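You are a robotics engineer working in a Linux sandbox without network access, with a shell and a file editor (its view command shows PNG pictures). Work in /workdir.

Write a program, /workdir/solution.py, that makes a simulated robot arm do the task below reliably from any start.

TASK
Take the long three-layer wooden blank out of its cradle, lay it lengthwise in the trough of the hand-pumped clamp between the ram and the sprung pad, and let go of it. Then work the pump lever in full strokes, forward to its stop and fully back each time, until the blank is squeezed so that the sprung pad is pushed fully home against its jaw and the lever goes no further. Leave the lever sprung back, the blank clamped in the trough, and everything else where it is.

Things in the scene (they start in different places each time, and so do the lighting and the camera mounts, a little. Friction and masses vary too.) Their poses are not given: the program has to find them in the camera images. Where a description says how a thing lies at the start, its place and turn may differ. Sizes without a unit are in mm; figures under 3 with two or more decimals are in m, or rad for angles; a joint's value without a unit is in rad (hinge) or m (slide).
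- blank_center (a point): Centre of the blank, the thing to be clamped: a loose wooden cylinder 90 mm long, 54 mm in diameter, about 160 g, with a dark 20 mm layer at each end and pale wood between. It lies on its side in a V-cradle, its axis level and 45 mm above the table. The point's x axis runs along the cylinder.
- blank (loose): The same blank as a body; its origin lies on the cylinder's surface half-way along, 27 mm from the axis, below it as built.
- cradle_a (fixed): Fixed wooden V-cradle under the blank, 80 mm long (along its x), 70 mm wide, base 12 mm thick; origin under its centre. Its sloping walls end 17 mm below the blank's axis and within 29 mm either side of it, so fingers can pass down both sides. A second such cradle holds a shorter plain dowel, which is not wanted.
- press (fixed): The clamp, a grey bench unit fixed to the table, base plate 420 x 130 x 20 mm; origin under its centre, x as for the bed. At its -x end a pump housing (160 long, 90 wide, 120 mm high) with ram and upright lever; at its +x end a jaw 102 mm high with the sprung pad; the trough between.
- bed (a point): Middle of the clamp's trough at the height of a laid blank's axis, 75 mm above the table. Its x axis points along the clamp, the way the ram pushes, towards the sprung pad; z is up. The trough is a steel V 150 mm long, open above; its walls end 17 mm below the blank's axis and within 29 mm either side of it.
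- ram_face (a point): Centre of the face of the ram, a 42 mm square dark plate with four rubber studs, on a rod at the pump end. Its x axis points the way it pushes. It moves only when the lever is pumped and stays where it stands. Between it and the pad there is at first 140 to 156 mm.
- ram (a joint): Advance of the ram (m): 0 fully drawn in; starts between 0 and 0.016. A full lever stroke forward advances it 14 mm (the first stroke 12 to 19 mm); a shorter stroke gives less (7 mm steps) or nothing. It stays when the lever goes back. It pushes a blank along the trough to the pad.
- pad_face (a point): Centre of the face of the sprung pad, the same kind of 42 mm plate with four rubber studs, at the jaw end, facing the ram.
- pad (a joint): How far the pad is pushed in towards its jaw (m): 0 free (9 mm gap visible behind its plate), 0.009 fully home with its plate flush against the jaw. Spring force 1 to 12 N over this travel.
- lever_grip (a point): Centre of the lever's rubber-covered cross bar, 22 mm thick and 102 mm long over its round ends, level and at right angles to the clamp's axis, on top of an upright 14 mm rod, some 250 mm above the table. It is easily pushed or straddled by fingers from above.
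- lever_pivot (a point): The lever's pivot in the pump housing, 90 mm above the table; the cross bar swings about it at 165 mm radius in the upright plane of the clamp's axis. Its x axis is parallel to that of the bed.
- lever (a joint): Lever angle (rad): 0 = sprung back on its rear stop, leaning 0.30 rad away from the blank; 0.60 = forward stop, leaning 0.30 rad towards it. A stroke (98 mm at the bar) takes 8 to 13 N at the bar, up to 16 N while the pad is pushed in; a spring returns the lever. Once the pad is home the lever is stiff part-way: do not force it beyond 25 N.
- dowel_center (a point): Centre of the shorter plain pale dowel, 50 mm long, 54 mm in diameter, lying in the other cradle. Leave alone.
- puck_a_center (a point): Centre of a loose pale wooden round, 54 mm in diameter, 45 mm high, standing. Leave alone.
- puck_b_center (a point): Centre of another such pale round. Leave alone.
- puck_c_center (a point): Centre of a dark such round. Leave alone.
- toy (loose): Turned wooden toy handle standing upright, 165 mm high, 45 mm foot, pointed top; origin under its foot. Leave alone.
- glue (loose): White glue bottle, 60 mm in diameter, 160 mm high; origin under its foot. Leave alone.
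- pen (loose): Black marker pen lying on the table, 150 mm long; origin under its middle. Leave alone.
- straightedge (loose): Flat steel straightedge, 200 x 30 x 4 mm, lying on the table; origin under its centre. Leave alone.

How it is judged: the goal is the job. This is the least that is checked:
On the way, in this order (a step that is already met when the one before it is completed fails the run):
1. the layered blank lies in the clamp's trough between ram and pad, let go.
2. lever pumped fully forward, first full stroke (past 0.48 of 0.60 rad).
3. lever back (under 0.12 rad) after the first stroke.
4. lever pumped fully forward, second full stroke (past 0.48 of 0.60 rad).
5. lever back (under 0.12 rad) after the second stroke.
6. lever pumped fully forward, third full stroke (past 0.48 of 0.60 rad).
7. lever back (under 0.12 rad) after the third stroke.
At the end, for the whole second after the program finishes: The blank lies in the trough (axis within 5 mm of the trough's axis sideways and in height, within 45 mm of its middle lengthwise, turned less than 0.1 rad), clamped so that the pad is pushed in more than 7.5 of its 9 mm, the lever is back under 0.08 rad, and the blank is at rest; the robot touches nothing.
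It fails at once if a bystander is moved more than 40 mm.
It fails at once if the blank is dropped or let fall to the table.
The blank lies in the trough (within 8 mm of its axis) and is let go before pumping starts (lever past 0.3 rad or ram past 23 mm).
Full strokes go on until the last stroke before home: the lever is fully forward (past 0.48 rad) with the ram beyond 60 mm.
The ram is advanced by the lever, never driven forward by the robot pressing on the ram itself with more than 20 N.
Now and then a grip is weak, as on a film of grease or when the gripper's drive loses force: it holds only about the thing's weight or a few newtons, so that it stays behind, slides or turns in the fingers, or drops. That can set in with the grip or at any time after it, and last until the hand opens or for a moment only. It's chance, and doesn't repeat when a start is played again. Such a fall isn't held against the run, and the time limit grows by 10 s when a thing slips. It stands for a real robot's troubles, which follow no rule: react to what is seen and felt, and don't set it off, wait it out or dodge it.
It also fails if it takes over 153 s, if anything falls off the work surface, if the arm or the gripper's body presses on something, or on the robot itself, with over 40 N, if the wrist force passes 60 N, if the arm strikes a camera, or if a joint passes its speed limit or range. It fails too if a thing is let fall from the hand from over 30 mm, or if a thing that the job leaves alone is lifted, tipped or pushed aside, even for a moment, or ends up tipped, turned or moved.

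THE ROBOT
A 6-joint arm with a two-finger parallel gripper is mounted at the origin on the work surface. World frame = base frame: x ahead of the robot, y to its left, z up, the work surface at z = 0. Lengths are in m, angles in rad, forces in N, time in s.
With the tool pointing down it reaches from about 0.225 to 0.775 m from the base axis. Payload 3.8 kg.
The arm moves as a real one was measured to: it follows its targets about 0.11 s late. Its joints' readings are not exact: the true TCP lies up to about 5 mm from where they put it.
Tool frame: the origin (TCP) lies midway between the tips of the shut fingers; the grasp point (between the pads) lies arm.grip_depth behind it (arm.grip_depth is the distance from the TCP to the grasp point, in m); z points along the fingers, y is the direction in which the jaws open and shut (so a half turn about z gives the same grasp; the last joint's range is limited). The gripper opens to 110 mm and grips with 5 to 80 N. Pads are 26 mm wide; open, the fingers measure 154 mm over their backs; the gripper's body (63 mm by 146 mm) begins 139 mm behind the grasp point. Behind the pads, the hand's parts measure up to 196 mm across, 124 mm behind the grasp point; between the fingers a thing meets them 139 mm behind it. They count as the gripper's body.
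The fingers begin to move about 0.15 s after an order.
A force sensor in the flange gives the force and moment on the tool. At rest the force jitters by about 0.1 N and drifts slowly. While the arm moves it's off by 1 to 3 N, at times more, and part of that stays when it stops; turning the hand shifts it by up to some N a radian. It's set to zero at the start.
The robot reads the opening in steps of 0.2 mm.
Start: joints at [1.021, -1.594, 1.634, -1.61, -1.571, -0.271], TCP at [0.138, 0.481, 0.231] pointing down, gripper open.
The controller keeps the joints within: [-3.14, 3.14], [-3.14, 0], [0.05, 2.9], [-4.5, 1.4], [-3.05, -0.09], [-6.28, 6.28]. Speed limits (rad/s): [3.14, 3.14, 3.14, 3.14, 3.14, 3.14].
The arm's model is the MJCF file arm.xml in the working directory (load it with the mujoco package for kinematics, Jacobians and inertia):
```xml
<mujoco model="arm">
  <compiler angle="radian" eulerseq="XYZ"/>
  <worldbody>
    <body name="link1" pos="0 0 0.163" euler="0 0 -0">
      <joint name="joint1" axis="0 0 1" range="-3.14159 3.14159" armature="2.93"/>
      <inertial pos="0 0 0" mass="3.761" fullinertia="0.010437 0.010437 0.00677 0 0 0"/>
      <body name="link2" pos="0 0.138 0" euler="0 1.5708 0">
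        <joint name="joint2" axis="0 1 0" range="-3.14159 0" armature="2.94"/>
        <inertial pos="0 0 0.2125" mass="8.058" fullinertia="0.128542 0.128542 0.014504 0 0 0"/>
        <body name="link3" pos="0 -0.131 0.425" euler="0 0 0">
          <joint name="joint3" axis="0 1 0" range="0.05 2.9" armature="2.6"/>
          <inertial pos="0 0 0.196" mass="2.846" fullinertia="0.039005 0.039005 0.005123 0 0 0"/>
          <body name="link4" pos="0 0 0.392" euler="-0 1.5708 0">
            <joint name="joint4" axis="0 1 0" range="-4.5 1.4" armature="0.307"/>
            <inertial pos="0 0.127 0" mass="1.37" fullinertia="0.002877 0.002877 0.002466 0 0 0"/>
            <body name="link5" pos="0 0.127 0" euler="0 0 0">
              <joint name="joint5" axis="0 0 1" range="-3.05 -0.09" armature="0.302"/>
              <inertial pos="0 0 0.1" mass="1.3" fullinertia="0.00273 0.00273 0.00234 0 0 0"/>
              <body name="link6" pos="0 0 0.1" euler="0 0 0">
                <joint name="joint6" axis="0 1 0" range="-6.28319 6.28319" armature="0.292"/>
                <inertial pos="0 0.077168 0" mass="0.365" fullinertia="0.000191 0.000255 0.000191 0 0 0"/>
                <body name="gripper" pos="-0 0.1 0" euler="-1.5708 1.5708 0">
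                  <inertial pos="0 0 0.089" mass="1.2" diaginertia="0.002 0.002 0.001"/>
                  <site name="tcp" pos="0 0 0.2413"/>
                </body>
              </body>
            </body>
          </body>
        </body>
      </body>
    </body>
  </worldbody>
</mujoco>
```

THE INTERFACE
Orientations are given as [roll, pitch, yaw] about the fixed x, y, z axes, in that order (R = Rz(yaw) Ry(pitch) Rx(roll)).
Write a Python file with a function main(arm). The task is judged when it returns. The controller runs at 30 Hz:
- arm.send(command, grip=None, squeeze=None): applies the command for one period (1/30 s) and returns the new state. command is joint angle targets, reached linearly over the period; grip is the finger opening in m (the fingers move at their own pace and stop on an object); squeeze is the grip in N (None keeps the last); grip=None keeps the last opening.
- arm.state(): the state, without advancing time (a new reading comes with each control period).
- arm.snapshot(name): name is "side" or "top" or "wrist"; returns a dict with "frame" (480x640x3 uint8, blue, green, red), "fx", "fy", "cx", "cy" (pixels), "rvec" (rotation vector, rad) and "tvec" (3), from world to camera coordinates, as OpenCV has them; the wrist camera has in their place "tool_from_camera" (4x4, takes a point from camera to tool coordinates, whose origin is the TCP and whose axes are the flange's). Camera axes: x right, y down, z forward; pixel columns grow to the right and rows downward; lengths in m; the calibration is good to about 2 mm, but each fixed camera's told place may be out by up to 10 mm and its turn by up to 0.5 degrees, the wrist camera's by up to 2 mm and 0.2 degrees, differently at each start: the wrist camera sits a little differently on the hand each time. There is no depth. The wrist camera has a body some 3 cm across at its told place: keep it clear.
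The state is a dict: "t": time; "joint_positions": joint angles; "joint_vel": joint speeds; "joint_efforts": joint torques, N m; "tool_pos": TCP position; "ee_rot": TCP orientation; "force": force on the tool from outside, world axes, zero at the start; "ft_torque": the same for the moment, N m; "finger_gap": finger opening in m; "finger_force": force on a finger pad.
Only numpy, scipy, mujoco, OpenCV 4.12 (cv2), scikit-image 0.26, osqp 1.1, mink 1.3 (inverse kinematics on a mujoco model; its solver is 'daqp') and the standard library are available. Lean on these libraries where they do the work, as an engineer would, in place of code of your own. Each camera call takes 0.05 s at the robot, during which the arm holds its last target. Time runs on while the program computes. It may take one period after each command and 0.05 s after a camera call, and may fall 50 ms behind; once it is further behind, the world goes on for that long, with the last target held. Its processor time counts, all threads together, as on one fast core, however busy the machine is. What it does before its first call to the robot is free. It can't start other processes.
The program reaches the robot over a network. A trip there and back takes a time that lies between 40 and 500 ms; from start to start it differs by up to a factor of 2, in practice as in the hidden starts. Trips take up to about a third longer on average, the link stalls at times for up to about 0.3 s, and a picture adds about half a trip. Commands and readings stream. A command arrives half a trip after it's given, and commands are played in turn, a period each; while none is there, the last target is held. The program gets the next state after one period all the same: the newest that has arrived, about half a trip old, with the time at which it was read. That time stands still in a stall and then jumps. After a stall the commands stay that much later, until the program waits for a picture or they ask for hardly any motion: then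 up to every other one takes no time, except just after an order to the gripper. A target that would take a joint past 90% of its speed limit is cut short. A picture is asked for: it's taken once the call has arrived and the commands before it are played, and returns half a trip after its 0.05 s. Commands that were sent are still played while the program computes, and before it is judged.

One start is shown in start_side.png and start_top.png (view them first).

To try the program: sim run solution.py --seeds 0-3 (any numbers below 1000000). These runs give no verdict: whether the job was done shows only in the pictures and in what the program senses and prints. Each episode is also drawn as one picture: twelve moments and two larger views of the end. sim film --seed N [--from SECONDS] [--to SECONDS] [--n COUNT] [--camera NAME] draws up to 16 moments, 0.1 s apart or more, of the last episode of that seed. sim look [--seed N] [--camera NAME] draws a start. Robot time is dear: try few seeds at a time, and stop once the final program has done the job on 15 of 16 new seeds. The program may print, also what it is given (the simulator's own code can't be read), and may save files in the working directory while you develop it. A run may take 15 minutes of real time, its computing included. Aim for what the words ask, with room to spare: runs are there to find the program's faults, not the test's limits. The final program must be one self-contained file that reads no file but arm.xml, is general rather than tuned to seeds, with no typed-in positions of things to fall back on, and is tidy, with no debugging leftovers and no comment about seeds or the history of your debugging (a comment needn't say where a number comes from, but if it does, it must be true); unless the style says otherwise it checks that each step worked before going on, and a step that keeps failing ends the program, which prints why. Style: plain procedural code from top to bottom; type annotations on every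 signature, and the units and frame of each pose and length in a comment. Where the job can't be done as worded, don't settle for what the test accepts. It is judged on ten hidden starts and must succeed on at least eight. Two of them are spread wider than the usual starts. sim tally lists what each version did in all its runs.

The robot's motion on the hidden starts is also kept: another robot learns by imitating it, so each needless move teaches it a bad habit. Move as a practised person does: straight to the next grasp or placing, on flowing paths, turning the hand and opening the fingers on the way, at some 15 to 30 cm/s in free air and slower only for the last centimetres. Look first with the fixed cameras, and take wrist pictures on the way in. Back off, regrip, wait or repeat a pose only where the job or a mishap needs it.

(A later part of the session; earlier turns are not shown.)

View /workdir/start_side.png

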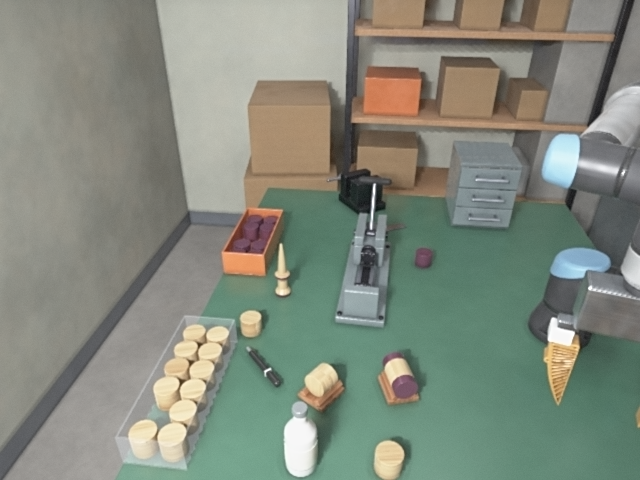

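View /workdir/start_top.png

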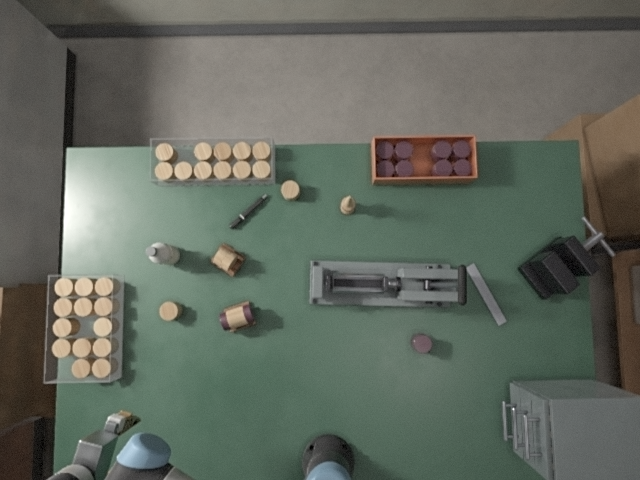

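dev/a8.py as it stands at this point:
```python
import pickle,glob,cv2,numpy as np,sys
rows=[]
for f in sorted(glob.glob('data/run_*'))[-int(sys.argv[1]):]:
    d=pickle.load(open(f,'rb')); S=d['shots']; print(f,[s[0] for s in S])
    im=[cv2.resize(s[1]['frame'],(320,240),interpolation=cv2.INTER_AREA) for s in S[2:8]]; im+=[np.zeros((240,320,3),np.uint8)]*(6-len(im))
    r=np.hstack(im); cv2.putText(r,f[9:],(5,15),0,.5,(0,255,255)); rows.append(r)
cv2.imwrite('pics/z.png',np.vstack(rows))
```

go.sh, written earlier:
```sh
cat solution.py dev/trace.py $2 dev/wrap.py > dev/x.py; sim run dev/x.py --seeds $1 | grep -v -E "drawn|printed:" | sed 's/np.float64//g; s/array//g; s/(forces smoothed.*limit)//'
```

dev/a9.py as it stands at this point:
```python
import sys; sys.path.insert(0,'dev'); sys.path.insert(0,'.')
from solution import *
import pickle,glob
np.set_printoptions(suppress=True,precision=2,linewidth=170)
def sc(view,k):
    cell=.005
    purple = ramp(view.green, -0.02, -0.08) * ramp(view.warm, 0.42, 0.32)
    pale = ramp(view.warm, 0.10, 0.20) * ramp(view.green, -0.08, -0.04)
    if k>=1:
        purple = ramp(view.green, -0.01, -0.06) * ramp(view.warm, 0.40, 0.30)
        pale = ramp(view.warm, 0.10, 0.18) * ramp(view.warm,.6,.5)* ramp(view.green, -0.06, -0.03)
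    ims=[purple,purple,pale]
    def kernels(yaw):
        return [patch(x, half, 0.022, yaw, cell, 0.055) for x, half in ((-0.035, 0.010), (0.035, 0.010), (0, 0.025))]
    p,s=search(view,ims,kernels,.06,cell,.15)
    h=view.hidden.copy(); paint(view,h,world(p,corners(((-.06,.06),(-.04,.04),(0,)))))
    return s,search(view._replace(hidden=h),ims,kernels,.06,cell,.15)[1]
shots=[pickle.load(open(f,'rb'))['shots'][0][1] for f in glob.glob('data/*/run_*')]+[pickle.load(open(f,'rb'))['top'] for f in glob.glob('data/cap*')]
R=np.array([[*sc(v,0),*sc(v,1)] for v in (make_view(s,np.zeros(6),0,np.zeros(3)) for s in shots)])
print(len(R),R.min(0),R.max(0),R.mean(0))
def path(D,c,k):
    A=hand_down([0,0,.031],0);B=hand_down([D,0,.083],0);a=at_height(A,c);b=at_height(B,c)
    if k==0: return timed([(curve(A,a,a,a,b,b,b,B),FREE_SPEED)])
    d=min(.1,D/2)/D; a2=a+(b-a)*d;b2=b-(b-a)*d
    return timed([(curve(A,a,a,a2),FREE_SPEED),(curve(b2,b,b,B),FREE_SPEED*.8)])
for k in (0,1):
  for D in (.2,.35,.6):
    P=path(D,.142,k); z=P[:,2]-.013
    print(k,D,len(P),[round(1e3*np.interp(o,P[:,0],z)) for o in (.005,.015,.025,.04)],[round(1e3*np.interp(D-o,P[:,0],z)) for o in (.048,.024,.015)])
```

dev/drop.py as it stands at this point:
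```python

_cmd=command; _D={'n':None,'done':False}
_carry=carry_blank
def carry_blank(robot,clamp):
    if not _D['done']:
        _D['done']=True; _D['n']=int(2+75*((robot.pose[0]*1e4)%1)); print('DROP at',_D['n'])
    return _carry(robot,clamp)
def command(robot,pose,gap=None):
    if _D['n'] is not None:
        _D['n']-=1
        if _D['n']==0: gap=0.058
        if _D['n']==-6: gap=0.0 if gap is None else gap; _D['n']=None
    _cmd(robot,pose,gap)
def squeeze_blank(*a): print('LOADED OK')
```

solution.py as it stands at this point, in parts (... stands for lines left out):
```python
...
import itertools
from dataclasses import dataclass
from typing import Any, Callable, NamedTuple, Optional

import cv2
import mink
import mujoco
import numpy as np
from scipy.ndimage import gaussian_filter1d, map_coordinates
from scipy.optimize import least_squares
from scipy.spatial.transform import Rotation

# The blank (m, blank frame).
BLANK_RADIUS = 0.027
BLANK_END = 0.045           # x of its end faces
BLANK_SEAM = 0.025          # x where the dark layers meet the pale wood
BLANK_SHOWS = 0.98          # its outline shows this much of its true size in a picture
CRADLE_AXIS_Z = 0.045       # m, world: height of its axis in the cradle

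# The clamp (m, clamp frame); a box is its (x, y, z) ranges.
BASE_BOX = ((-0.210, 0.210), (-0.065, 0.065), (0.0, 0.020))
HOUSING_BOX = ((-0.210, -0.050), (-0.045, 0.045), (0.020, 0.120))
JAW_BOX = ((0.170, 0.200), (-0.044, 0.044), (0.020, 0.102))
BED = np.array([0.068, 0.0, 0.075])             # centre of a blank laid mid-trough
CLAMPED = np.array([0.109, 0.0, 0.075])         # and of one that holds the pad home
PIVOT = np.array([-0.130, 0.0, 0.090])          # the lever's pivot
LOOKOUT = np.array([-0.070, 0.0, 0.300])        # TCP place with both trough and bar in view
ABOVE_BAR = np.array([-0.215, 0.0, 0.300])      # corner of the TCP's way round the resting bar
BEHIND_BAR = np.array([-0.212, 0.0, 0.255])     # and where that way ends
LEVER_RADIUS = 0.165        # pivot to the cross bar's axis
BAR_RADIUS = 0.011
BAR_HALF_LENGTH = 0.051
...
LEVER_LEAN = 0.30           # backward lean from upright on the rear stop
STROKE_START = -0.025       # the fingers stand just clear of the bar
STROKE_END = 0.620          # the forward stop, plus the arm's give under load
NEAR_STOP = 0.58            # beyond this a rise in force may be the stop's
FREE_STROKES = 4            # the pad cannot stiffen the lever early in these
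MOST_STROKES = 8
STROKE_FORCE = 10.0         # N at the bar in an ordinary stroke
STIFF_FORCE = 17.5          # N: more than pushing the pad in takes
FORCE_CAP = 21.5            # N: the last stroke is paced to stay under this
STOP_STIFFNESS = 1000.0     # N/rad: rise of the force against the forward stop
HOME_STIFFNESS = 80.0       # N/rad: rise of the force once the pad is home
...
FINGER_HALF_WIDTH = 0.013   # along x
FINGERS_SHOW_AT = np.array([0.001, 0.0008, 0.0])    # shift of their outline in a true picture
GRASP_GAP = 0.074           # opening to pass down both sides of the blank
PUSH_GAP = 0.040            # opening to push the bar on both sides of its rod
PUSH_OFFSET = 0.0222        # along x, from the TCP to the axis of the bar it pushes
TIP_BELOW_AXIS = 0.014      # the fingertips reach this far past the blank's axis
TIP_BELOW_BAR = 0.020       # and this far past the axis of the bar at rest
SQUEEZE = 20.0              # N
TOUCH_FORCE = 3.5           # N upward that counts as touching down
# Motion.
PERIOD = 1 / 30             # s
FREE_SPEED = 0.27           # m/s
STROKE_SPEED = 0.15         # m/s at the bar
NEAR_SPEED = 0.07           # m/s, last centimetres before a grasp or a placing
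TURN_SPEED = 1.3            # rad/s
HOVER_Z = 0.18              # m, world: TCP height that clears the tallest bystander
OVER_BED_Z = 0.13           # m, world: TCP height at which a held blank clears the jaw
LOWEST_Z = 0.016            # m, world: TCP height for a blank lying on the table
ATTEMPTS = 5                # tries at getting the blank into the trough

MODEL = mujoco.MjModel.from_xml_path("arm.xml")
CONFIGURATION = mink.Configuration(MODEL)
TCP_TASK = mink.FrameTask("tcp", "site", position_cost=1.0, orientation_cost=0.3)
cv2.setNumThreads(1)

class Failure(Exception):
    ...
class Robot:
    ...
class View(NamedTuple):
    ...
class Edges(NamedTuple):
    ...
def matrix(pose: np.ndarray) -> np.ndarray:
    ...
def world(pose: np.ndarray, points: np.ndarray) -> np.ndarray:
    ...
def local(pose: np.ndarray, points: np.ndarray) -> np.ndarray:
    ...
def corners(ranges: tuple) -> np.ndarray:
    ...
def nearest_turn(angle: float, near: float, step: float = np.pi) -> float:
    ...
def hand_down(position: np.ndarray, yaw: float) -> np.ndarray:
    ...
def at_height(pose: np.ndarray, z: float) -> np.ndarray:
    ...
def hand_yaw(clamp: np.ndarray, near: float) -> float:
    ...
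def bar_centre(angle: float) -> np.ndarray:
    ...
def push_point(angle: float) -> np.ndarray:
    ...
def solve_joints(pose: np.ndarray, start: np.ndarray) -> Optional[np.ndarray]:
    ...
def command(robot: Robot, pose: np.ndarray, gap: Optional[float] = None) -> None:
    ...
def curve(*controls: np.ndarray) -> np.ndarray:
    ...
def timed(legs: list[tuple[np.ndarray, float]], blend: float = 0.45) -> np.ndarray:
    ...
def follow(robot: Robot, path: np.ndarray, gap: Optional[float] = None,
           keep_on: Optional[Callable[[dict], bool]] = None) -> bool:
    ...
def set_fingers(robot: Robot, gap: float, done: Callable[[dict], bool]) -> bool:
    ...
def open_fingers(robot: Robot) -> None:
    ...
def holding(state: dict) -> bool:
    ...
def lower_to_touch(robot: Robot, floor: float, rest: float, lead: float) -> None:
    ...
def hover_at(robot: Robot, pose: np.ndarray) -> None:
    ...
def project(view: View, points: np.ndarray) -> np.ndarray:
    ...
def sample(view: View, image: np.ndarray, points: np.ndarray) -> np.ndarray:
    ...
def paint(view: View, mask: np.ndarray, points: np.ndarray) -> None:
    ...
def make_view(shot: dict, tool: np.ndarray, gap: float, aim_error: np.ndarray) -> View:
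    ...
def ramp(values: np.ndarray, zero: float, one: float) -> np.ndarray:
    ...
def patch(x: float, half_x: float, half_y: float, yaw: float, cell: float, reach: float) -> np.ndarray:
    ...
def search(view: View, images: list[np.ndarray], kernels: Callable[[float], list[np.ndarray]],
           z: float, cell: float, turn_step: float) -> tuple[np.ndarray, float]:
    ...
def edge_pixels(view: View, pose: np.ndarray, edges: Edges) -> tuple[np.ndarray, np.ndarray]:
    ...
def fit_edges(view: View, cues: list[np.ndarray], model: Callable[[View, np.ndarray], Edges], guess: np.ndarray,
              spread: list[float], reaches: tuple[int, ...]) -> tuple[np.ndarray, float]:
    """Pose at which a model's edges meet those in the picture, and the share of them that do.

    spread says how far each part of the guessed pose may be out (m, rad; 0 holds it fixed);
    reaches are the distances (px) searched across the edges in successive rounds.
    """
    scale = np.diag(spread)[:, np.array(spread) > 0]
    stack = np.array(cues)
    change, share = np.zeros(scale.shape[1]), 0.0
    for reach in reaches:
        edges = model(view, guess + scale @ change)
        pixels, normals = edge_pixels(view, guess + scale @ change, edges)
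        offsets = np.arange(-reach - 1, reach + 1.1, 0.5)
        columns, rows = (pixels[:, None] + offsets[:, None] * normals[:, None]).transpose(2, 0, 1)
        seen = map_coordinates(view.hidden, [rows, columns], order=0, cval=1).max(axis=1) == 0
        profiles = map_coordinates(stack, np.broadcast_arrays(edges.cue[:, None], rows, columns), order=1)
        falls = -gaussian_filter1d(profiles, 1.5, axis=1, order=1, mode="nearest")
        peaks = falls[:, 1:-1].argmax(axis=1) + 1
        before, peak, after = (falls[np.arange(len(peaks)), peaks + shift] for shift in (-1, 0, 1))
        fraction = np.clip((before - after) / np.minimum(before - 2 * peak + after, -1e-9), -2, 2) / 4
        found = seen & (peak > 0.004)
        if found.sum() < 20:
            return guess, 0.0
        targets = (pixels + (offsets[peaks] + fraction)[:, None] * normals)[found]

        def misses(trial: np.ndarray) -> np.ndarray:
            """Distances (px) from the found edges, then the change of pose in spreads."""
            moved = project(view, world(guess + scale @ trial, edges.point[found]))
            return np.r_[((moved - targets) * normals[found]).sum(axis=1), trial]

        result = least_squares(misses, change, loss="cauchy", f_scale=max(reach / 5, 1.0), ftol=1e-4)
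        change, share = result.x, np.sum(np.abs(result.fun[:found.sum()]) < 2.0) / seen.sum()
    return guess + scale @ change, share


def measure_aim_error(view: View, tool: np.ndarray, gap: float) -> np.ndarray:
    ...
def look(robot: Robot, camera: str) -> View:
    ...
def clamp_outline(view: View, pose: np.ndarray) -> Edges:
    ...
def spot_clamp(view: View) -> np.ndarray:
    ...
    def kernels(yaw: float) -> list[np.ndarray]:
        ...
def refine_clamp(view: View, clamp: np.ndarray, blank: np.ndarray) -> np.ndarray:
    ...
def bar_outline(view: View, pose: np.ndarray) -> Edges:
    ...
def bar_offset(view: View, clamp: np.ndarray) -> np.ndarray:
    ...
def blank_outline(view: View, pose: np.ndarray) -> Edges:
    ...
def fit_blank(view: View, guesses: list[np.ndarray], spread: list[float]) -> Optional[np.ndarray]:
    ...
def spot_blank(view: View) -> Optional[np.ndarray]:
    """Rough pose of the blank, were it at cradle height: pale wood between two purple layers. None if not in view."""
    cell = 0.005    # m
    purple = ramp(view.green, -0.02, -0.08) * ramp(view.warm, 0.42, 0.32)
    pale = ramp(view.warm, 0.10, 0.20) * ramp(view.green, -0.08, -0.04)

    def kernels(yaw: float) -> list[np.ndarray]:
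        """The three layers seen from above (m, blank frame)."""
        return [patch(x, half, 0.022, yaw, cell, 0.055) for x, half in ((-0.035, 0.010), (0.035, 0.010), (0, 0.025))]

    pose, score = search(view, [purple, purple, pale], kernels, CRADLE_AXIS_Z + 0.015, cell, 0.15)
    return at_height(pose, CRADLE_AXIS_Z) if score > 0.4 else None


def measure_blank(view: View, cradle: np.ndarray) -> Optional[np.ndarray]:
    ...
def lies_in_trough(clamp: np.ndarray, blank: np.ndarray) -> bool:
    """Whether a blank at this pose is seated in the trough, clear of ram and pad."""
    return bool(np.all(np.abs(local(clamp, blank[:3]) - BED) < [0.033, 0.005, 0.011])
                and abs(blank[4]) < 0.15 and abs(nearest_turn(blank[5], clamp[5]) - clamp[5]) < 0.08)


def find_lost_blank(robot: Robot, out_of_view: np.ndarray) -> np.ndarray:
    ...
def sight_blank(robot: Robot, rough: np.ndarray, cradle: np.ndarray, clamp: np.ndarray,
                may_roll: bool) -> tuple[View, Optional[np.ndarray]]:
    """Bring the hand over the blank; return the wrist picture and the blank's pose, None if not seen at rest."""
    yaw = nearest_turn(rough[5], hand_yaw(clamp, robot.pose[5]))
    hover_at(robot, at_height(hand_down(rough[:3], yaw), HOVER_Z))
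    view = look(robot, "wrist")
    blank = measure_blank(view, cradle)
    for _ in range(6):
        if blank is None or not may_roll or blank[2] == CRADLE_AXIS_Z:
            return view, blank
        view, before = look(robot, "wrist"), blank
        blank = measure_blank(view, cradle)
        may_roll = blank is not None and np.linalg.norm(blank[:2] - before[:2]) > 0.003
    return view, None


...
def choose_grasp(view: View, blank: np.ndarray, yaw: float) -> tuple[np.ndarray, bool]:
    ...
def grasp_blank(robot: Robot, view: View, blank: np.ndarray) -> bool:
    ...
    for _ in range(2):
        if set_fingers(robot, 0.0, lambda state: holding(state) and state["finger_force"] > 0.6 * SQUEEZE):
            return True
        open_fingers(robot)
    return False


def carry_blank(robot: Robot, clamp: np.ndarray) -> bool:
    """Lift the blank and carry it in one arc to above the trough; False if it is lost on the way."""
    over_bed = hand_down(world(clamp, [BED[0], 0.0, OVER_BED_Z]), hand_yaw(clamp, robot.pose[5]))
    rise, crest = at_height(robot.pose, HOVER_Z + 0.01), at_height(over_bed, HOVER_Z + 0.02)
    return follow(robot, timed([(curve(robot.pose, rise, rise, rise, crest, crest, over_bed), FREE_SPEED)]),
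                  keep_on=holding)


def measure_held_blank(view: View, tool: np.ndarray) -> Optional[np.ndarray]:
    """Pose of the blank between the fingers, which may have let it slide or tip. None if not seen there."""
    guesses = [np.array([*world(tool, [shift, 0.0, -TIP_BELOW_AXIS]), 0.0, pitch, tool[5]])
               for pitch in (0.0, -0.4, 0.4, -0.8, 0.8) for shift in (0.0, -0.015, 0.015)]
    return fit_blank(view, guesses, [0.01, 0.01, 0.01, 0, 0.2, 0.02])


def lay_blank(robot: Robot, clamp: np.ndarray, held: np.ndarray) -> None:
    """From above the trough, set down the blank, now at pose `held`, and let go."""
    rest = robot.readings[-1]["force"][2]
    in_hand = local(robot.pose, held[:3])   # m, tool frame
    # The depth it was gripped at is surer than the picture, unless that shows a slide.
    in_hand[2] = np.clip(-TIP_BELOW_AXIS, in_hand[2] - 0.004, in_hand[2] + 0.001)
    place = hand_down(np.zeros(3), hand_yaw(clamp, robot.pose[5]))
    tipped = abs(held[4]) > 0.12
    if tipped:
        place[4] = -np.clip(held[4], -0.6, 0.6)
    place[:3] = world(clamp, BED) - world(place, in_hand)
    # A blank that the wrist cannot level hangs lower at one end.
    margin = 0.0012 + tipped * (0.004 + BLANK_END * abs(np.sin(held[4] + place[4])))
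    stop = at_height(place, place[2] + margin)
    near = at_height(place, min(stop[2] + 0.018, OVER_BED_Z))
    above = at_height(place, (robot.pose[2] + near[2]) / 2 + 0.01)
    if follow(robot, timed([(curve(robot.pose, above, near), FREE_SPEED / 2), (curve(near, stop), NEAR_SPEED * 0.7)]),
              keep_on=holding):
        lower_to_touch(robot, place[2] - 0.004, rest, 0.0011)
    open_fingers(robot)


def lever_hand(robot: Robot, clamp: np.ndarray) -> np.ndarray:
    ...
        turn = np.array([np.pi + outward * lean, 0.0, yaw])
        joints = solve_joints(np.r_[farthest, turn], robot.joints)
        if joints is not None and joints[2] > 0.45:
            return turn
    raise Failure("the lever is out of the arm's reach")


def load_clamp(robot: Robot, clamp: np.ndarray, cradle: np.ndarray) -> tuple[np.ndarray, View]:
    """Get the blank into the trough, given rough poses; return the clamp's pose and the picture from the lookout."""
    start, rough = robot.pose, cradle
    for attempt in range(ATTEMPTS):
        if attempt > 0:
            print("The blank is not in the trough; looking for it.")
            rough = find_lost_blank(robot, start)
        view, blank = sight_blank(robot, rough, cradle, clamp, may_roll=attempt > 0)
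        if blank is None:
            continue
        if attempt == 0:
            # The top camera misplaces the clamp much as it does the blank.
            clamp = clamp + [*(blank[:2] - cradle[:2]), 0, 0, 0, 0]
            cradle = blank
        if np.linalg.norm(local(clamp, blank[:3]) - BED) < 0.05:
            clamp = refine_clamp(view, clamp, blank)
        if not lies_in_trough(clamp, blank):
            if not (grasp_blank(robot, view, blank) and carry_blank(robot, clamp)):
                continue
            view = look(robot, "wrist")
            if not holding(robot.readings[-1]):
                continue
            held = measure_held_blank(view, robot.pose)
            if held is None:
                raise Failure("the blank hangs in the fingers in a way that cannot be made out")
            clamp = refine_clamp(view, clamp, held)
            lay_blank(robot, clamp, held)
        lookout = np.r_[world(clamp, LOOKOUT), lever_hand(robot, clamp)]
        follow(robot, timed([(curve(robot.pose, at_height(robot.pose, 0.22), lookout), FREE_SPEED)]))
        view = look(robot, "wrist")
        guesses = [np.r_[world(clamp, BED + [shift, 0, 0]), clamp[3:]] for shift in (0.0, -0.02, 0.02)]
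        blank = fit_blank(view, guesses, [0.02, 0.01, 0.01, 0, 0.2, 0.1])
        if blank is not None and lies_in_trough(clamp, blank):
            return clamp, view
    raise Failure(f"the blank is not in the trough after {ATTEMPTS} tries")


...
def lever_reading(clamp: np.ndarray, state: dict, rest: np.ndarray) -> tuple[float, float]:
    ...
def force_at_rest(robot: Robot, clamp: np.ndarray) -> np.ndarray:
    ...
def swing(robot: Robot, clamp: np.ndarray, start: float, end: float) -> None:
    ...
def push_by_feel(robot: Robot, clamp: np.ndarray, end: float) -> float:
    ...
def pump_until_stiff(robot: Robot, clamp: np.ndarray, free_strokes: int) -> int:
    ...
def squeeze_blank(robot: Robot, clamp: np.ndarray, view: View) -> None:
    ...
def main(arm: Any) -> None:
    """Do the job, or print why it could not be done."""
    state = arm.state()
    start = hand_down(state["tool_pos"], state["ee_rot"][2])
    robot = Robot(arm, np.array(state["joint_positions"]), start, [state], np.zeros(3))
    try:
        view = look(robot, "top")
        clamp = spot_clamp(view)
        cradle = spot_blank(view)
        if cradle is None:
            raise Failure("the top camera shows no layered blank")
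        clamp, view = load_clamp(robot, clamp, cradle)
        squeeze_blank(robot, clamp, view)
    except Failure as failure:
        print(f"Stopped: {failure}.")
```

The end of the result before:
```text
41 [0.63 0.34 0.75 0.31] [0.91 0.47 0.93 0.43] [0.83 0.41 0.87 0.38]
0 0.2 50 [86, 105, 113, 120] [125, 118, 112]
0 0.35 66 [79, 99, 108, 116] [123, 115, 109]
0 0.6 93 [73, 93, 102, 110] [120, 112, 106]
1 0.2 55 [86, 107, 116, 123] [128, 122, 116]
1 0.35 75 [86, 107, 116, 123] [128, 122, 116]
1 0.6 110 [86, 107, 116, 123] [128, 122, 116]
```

```bash
cd /workdir; python - <<'E'
s=open('solution.py').read()
def rep(a,b):
    global s
    assert s.count(a)==1,a
    s=s.replace(a,b)
rep('''    purple = ramp(view.green, -0.02, -0.08) * ramp(view.warm, 0.42, 0.32)
    pale = ramp(view.warm, 0.10, 0.20) * ramp(view.green, -0.08, -0.04)
''','''    purple = ramp(view.green, -0.01, -0.06) * ramp(view.warm, 0.40, 0.30)
    pale = ramp(view.green, -0.06, -0.03) * ramp(view.warm, 0.10, 0.18) * ramp(view.warm, 0.60, 0.50)
''')
rep("if score > 0.4 else None","if score > 0.52 else None")
rep("BED = np.array([0.068, 0.0, 0.075])             # centre of a blank laid mid-trough","BED = np.array([0.072, 0.0, 0.075])             # centre of a blank laid midway between ram and pad")
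rep("[0.033, 0.005, 0.011]","[0.040, 0.005, 0.011]")
rep('''OVER_BED_Z = 0.13           # m, world: TCP height at which a held blank clears the jaw
''','''CARRY_Z = 0.15              # m, world: TCP height at which a held blank clears the jaw
HIGH_CARRY_Z = 0.20         # m, world: and at which it clears every bystander
OVER_BED_Z = 0.083          # m, world: TCP height at which it just clears the trough's walls
''')
rep('''ATTEMPTS = 5 ''','''REACH = (0.24, 0.80)        # m from the base axis, within which a blank can be picked up
ATTEMPTS = 5 ''')
rep('''        seen = map_coordinates(view.hidden, [rows, columns], order=0, cval=1).max(axis=1) == 0
''','''        blocked = maximum_filter1d(map_coordinates(view.hidden, [rows, columns], order=0, cval=1), 9, axis=1)
        seen = blocked[:, len(offsets) // 2] == 0
''')
rep('''falls = -gaussian_filter1d(profiles, 1.5, axis=1, order=1, mode="nearest")''','''falls = -gaussian_filter1d(profiles, 1.5, axis=1, order=1, mode="nearest") * (blocked == 0)''')
rep("import gaussian_filter1d, map_coordinates","import gaussian_filter1d, map_coordinates, maximum_filter1d")
rep('''    yaw = nearest_turn(rough[5], hand_yaw(clamp, robot.pose[5]))
''','''    if not REACH[0] < np.linalg.norm(rough[:2]) < REACH[1]:
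        raise Failure(f"the blank lies out of reach, at {np.round(rough[:2], 2)}")
    yaw = nearest_turn(rough[5], hand_yaw(clamp, robot.pose[5]))
''')
a=s.index('def carry_blank(');b=s.index('def measure_held_blank(')
s=s[:a]+'''def carry_height(view: View, clamp: np.ndarray, cradle: np.ndarray) -> float:
    """TCP height (m, world) for the carry from the cradle: low if the top camera shows only mat under the way."""
    way = world(clamp, BED)[:2] - cradle[:2]
    heading = np.array([*cradle[:2], 0.0, 0.0, 0.0, np.arctan2(way[1], way[0])])
    # A grid (m, world) under the blank and fingers, from beyond the cradle to short of the clamp.
    points = world(heading, corners((np.arange(0.075, np.linalg.norm(way), 0.005), np.linspace(-0.045, 0.045, 19),
                                     (CARRY_Z - 0.03,))))
    own = np.zeros_like(view.hidden)
    paint(view, own, world(clamp, corners(((-0.22, 0.22), (-0.075, 0.075), (0.0, 0.11)))))
    paint(view, own, world(cradle, corners(((-0.055, 0.055), (-0.045, 0.045), (-CRADLE_AXIS_Z, BLANK_RADIUS)))))
    taken = (sample(view, view.green, points) < 0.03) & (sample(view, own, points) == 0)
    return HIGH_CARRY_Z if taken.sum() > 3 else CARRY_Z


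def carry_blank(robot: Robot, clamp: np.ndarray, crest_z: float, end_z: float) -> bool:
    """Carry the blank in one arc, by these TCP heights (m, world), to above the trough; False if it is lost."""
    end = hand_down(world(clamp, [BED[0], 0.0, end_z]), hand_yaw(clamp, robot.pose[5]))
    up, over = at_height(robot.pose, crest_z), at_height(end, crest_z)
    path = timed([(curve(robot.pose, up, up, up, over, over, over, end), FREE_SPEED)], 0.55)
    return follow(robot, path, keep_on=holding)


'''+s[b:]
rep('''    near = at_height(place, min(stop[2] + 0.018, OVER_BED_Z))
    above = at_height(place, (robot.pose[2] + near[2]) / 2 + 0.01)
    if follow(robot, timed([(curve(robot.pose, above, near), FREE_SPEED / 2), (curve(near, stop), NEAR_SPEED * 0.7)]),
              keep_on=holding):
''','''    above = at_height(place, (robot.pose[2] + stop[2]) / 2)
    if follow(robot, timed([(curve(robot.pose, above, above, stop), NEAR_SPEED)]), keep_on=holding):
''')
rep('''def load_clamp(robot: Robot, clamp: np.ndarray, cradle: np.ndarray) -> tuple[np.ndarray, View]:
    """Get the blank into the trough, given rough poses; return the clamp's pose and the picture from the lookout."""
''','''def load_clamp(robot: Robot, clamp: np.ndarray, cradle: np.ndarray, crest_z: float) -> tuple[np.ndarray, View]:
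    """Get the blank into the trough; return the clamp's pose and the picture from the lookout.

    clamp and cradle are the top camera's poses of clamp and blank, crest_z the height (m, world) to carry at.
    """
''')
rep('''            if not (grasp_blank(robot, view, blank) and carry_blank(robot, clamp)):
''','''            # A fallen blank may have things in its way and sit askew in the hand, so it is kept higher.
            heights = (crest_z, OVER_BED_Z) if blank[2] == CRADLE_AXIS_Z else (HIGH_CARRY_Z, CARRY_Z - 0.01)
            if not (grasp_blank(robot, view, blank) and carry_blank(robot, clamp, *heights)):
''')
rep("load_clamp(robot, clamp, cradle)","load_clamp(robot, clamp, cradle, carry_height(view, clamp, cradle))")
open('solution.py','w').write(s)
E
sed -i 's/def carry_blank(robot,clamp)/def carry_blank(robot,*a)/; s/_carry(robot,clamp)/_carry(robot,*a)/' dev/drop.py
echo "_tr('carry_height',lambda a,r:r)" >> dev/trace.py
cat > dev/a10.py <<'E'
import sys; sys.path.insert(0,'.')
from solution import *
import pickle,glob
shots=[pickle.load(open(f,'rb'))['shots'][0][1] for f in glob.glob('data/*/run_*')]+[pickle.load(open(f,'rb'))['top'] for f in glob.glob('data/cap*')]
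o=[]
for s in shots:
    v=make_view(s,np.zeros(6),0,np.zeros(3)); c=spot_clamp(v); b=spot_blank(v); o.append((carry_height(v,c,b),round(c[5],1),round(local(c,b[:3])[0],2)))
print(np.array(o).T)
E
python dev/a10.py; sh dev/go.sh 40-47 dev/drop.py | grep -v -E "aim_err|lever_hand"; python dev/a8.py 8
```

View /workdir/pics/z.png

```text
[[0.15 0.2  0.15 0.15 0.15 0.15 0.2  0.15 0.15 0.15 0.15 0.15 0.15 0.15
  0.15 0.15 0.15 0.15 0.15 0.15 0.15 0.15 0.15 0.15 0.15 0.15 0.15 0.15
  0.15 0.15 0.15 0.15 0.15 0.15 0.15 0.15 0.2  0.15 0.15 0.15 0.15]
 [1.4  1.5  1.6  1.6  1.7  1.4  1.5  1.5  1.5  1.6  1.3  1.4  1.8  1.4
  1.8  1.4  1.3  1.3  1.3  1.7  1.8  1.6  1.8  1.8  1.9  1.3  1.6  1.7
  1.5  1.7  1.6  1.3  1.5  1.4  1.6  1.4  1.5  1.3  1.8  1.3  1.3 ]
 [0.32 0.47 0.35 0.52 0.51 0.32 0.47 0.42 0.5  0.35 0.47 0.41 0.39 0.42
  0.27 0.38 0.44 0.25 0.36 0.39 0.45 0.39 0.29 0.39 0.35 0.53 0.37 0.53
  0.36 0.53 0.5  0.42 0.45 0.34 0.49 0.31 0.47 0.32 0.27 0.35 0.45]]
seed 40: ran (17.53 s, 0.91 s of it while the program computed)
  peaks : {'wrist_N': 2.99, 'joint_speed': 0.22}
      search (([ 0.576, -0.062,  1.32 ]), 0.91)
      search (([0.45 , 0.245, 1.35 ]), 0.82)
      carry_height 0.15
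      search (([0.46, 0.25, 1.35]), 0.93)
      fit_edges ('blank_outline', ([0.462 , 0.2497, 0.045 , 0.    , 0.    , 1.3697]), 0.97)
      lies_in_trough (([ 0.1792,  0.2049, -0.03  ]), False)
      choose_grasp (([ 0.462 ,  0.2497,  0.031 ,  3.1416,  0.    , -1.7719]), True)
    DROP at 61
    The blank is not in the trough; looking for it.
      search (([0.61 , 0.015, 1.35 ]), 0.93)
      search (([0.61 , 0.015, 1.35 ]), 0.92)
      fit_edges ('blank_outline', ([0.6124, 0.0227, 0.0752, 0.    , 0.0157, 1.298 ]), 0.93)
      search (([0.61 , 0.015, 1.35 ]), 0.92)
      fit_edges ('blank_outline', ([0.6124, 0.0227, 0.0752, 0.    , 0.014 , 1.297 ]), 0.93)
      fit_edges ('clamp_outline', ([ 0.5919, -0.0503,  0.    ,  0.    ,  0.    ,  1.2968]), 1.0)
      lies_in_trough (([0.0038, 0.0001, 0.0002]), True)
      fit_edges ('blank_outline', ([ 0.6119,  0.0201,  0.0745,  0.    , -0.0105,  1.2991]), 0.95)
      lies_in_trough (([ 0.0012, -0.0002, -0.0005]), True)
    LOADED OK
    data/run_19408571080.pkl
seed 41: ran (16.07 s, 1.02 s of it while the program computed)
  peaks : {'wrist_N': 10.52, 'joint_speed': 0.32}
      search (([ 0.528, -0.094,  1.74 ]), 0.9)
      search (([0.5  , 0.205, 1.35 ]), 0.92)
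      carry_height 0.15
      search (([0.51, 0.19, 1.35]), 0.95)
      fit_edges ('blank_outline', ([0.5095, 0.1915, 0.045 , 0.    , 0.    , 1.3675]), 0.96)
      lies_in_trough (([ 0.2188, -0.0296, -0.03  ]), False)
      choose_grasp (([ 0.5095,  0.1915,  0.031 ,  3.1416,  0.    , -1.7741]), True)
    DROP at 56
    The blank is not in the trough; looking for it.
      search (([ 0.52, -0.04,  1.8 ]), 0.89)
      search (([ 0.525, -0.035,  1.8  ]), 0.89)
      fit_edges ('blank_outline', ([ 0.5218, -0.0309,  0.0765,  0.    ,  0.0324,  1.7589]), 0.81)
      search (([ 0.525, -0.035,  1.8  ]), 0.89)
      fit_edges ('blank_outline', ([ 0.5218, -0.0308,  0.0767,  0.    ,  0.0319,  1.7579]), 0.8)
      fit_edges ('clamp_outline', ([ 0.5347, -0.1026,  0.    ,  0.    ,  0.    ,  1.7563]), 1.0)
      lies_in_trough (([ 0.0009, -0.0006,  0.0017]), True)
      fit_edges ('blank_outline', ([ 0.5222, -0.0306,  0.0725,  0.    , -0.0495,  1.7611]), 0.81)
      lies_in_trough (([ 0.0011, -0.0009, -0.0025]), True)
    LOADED OK
    data/run_19407312622.pkl
seed 42: ran (16.22 s, 0.97 s of it while the program computed)
  peaks : {'wrist_N': 25.71, 'joint_speed': 0.34}
      search (([ 0.624, -0.046,  1.68 ]), 0.87)
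      search (([0.49 , 0.345, 2.1  ]), 0.77)
      carry_height 0.15
      search (([0.49 , 0.345, 2.1  ]), 0.93)
      fit_edges ('blank_outline', ([0.4856, 0.344 , 0.045 , 0.    , 0.    , 2.0886]), 0.99)
      lies_in_trough (([ 0.3209,  0.0933, -0.03  ]), False)
      choose_grasp (([ 0.4856,  0.344 ,  0.031 ,  3.1416,  0.    , -1.053 ]), True)
    DROP at 54
    The blank is not in the trough; looking for it.
      search (([0.615, 0.03 , 1.65 ]), 0.89)
      search (([0.615, 0.03 , 1.65 ]), 0.9)
      fit_edges ('blank_outline', ([0.6135, 0.0363, 0.076 , 0.    , 0.0208, 1.6773]), 0.91)
      search (([0.615, 0.03 , 1.65 ]), 0.9)
      fit_edges ('blank_outline', ([0.6135, 0.0363, 0.0761, 0.    , 0.0216, 1.677 ]), 0.91)
      fit_edges ('clamp_outline', ([ 0.6219, -0.0386,  0.    ,  0.    ,  0.    ,  1.6794]), 1.0)
      lies_in_trough (([0.0034, 0.0001, 0.0011]), True)
      fit_edges ('blank_outline', ([ 0.6142,  0.0344,  0.0773,  0.    , -0.0135,  1.6841]), 0.91)
      lies_in_trough (([ 0.0014, -0.0003,  0.0023]), True)
    LOADED OK
    data/run_19407021404.pkl
seed 43: ran (13.12 s, 0.68 s of it while the program computed)
  peaks : {'wrist_N': 2.65, 'joint_speed': 0.3}
      search (([ 0.488, -0.254,  1.8  ]), 0.9)
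      search (([0.525, 0.16 , 1.35 ]), 0.85)
      carry_height 0.15
      search (([0.525, 0.15 , 1.35 ]), 0.91)
      fit_edges ('blank_outline', ([0.5277, 0.1501, 0.045 , 0.    , 0.    , 1.288 ]), 0.99)
      lies_in_trough (([ 0.3212, -0.1191, -0.03  ]), False)
      choose_grasp (([ 0.5277,  0.1501,  0.031 ,  3.1416,  0.    , -1.8536]), True)
    DROP at 36
    The blank is not in the trough; looking for it.
      search (([ 0.465, -0.14 ,  1.8  ]), 0.19)
      search (([ 0.19, -0.01,  1.95]), 0.84)
    Stopped: the blank lies out of reach, at [ 0.19 -0.01].
    data/run_19403139493.pkl
seed 44: stopped at 9.56 s: the force at the wrist passed 60 N (9.56 s, 0.4 s of it while the program computed)
  peaks : {'wrist_N': 61.23, 'joint_speed': 0.27}
      search (([ 0.584, -0.038,  1.86 ]), 0.93)
      search (([0.59 , 0.335, 1.5  ]), 0.92)
      carry_height 0.15
      search (([0.58, 0.33, 1.5 ]), 0.92)
      fit_edges ('blank_outline', ([0.5796, 0.331 , 0.045 , 0.    , 0.    , 1.4483]), 0.98)
      lies_in_trough (([ 0.2769, -0.1067, -0.03  ]), False)
      choose_grasp (([ 0.5796,  0.331 ,  0.031 ,  3.1416,  0.    , -1.6933]), True)
    DROP at 65
      fit_edges ('blank_outline', ([ 0.5555,  0.0368,  0.0972,  0.    , -0.0292, -1.2705]), 0.78)
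      measure_held_blank (([-0.0012, -0.0013, -0.0142]), (-0.029234505443775573))
      fit_edges ('clamp_outline', ([ 0.5764, -0.0381,  0.    ,  0.    ,  0.    ,  1.8411]), 0.99)
    data/run_19419216613.pkl
seed 45: stopped at 7.98 s: the force at the wrist passed 60 N (7.98 s, 0.47 s of it while the program computed)
  peaks : {'wrist_N': 64.38, 'joint_speed': 0.3}
      search (([ 0.528, -0.142,  1.74 ]), 0.91)
      search (([0.44, 0.3 , 1.8 ]), 0.87)
      carry_height 0.15
      search (([0.43, 0.3 , 1.8 ]), 0.94)
      fit_edges ('blank_outline', ([0.4306, 0.3012, 0.045 , 0.    , 0.    , 1.7427]), 0.94)
      lies_in_trough (([ 0.3735,  0.0016, -0.03  ]), False)
      choose_grasp (([ 0.4306,  0.3012,  0.031 ,  3.1416,  0.    , -1.3989]), True)
    DROP at 47
    data/run_19419558886.pkl
seed 46: stopped at 8.58 s: the force at the wrist passed 60 N (8.58 s, 0.46 s of it while the program computed)
  peaks : {'wrist_N': 61.48, 'joint_speed': 0.27}
      search (([ 0.632, -0.118,  1.62 ]), 0.91)
      search (([0.52 , 0.275, 1.8  ]), 0.88)
      carry_height 0.15
      search (([0.52 , 0.275, 1.8  ]), 0.93)
      fit_edges ('blank_outline', ([0.521 , 0.2778, 0.045 , 0.    , 0.    , 1.7902]), 0.88)
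      lies_in_trough (([ 0.3165,  0.0814, -0.03  ]), False)
      choose_grasp (([ 0.521 ,  0.2778,  0.031 ,  3.1416,  0.    , -1.3514]), True)
    DROP at 53
    data/run_19422171897.pkl
seed 47: stopped at 8.33 s: the force at the wrist passed 60 N (8.33 s, 0.38 s of it while the program computed)
  peaks : {'wrist_N': 61.36, 'joint_speed': 0.27}
      search (([ 0.592, -0.046,  1.32 ]), 0.93)
      search (([0.615, 0.325, 1.95 ]), 0.89)
      carry_height 0.15
      search (([0.615, 0.31 , 1.95 ]), 0.89)
      fit_edges ('blank_outline', ([0.6101, 0.3102, 0.045 , 0.    , 0.    , 2.0137]), 0.94)
      lies_in_trough (([ 0.2906,  0.0656, -0.03  ]), False)
      choose_grasp (([ 0.6101,  0.3102,  0.031 ,  3.1416,  0.    , -1.1279]), True)
    DROP at 43
    data/run_19422003568.pkl
8 run
data/run_19403139493.pkl ['top', 'wrist', 'wrist', 'top']
data/run_19407021404.pkl ['top', 'wrist', 'wrist', 'wrist', 'wrist', 'wrist', 'wrist']
data/run_19407312622.pkl ['top', 'wrist', 'wrist', 'wrist', 'wrist', 'wrist', 'wrist']
data/run_19408571080.pkl ['top', 'wrist', 'wrist', 'wrist', 'wrist', 'wrist', 'wrist']
data/run_19419216613.pkl ['top', 'wrist', 'wrist']
data/run_19419558886.pkl ['top', 'wrist']
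data/run_19422003568.pkl ['top', 'wrist']
data/run_19422171897.pkl ['top', 'wrist']
```

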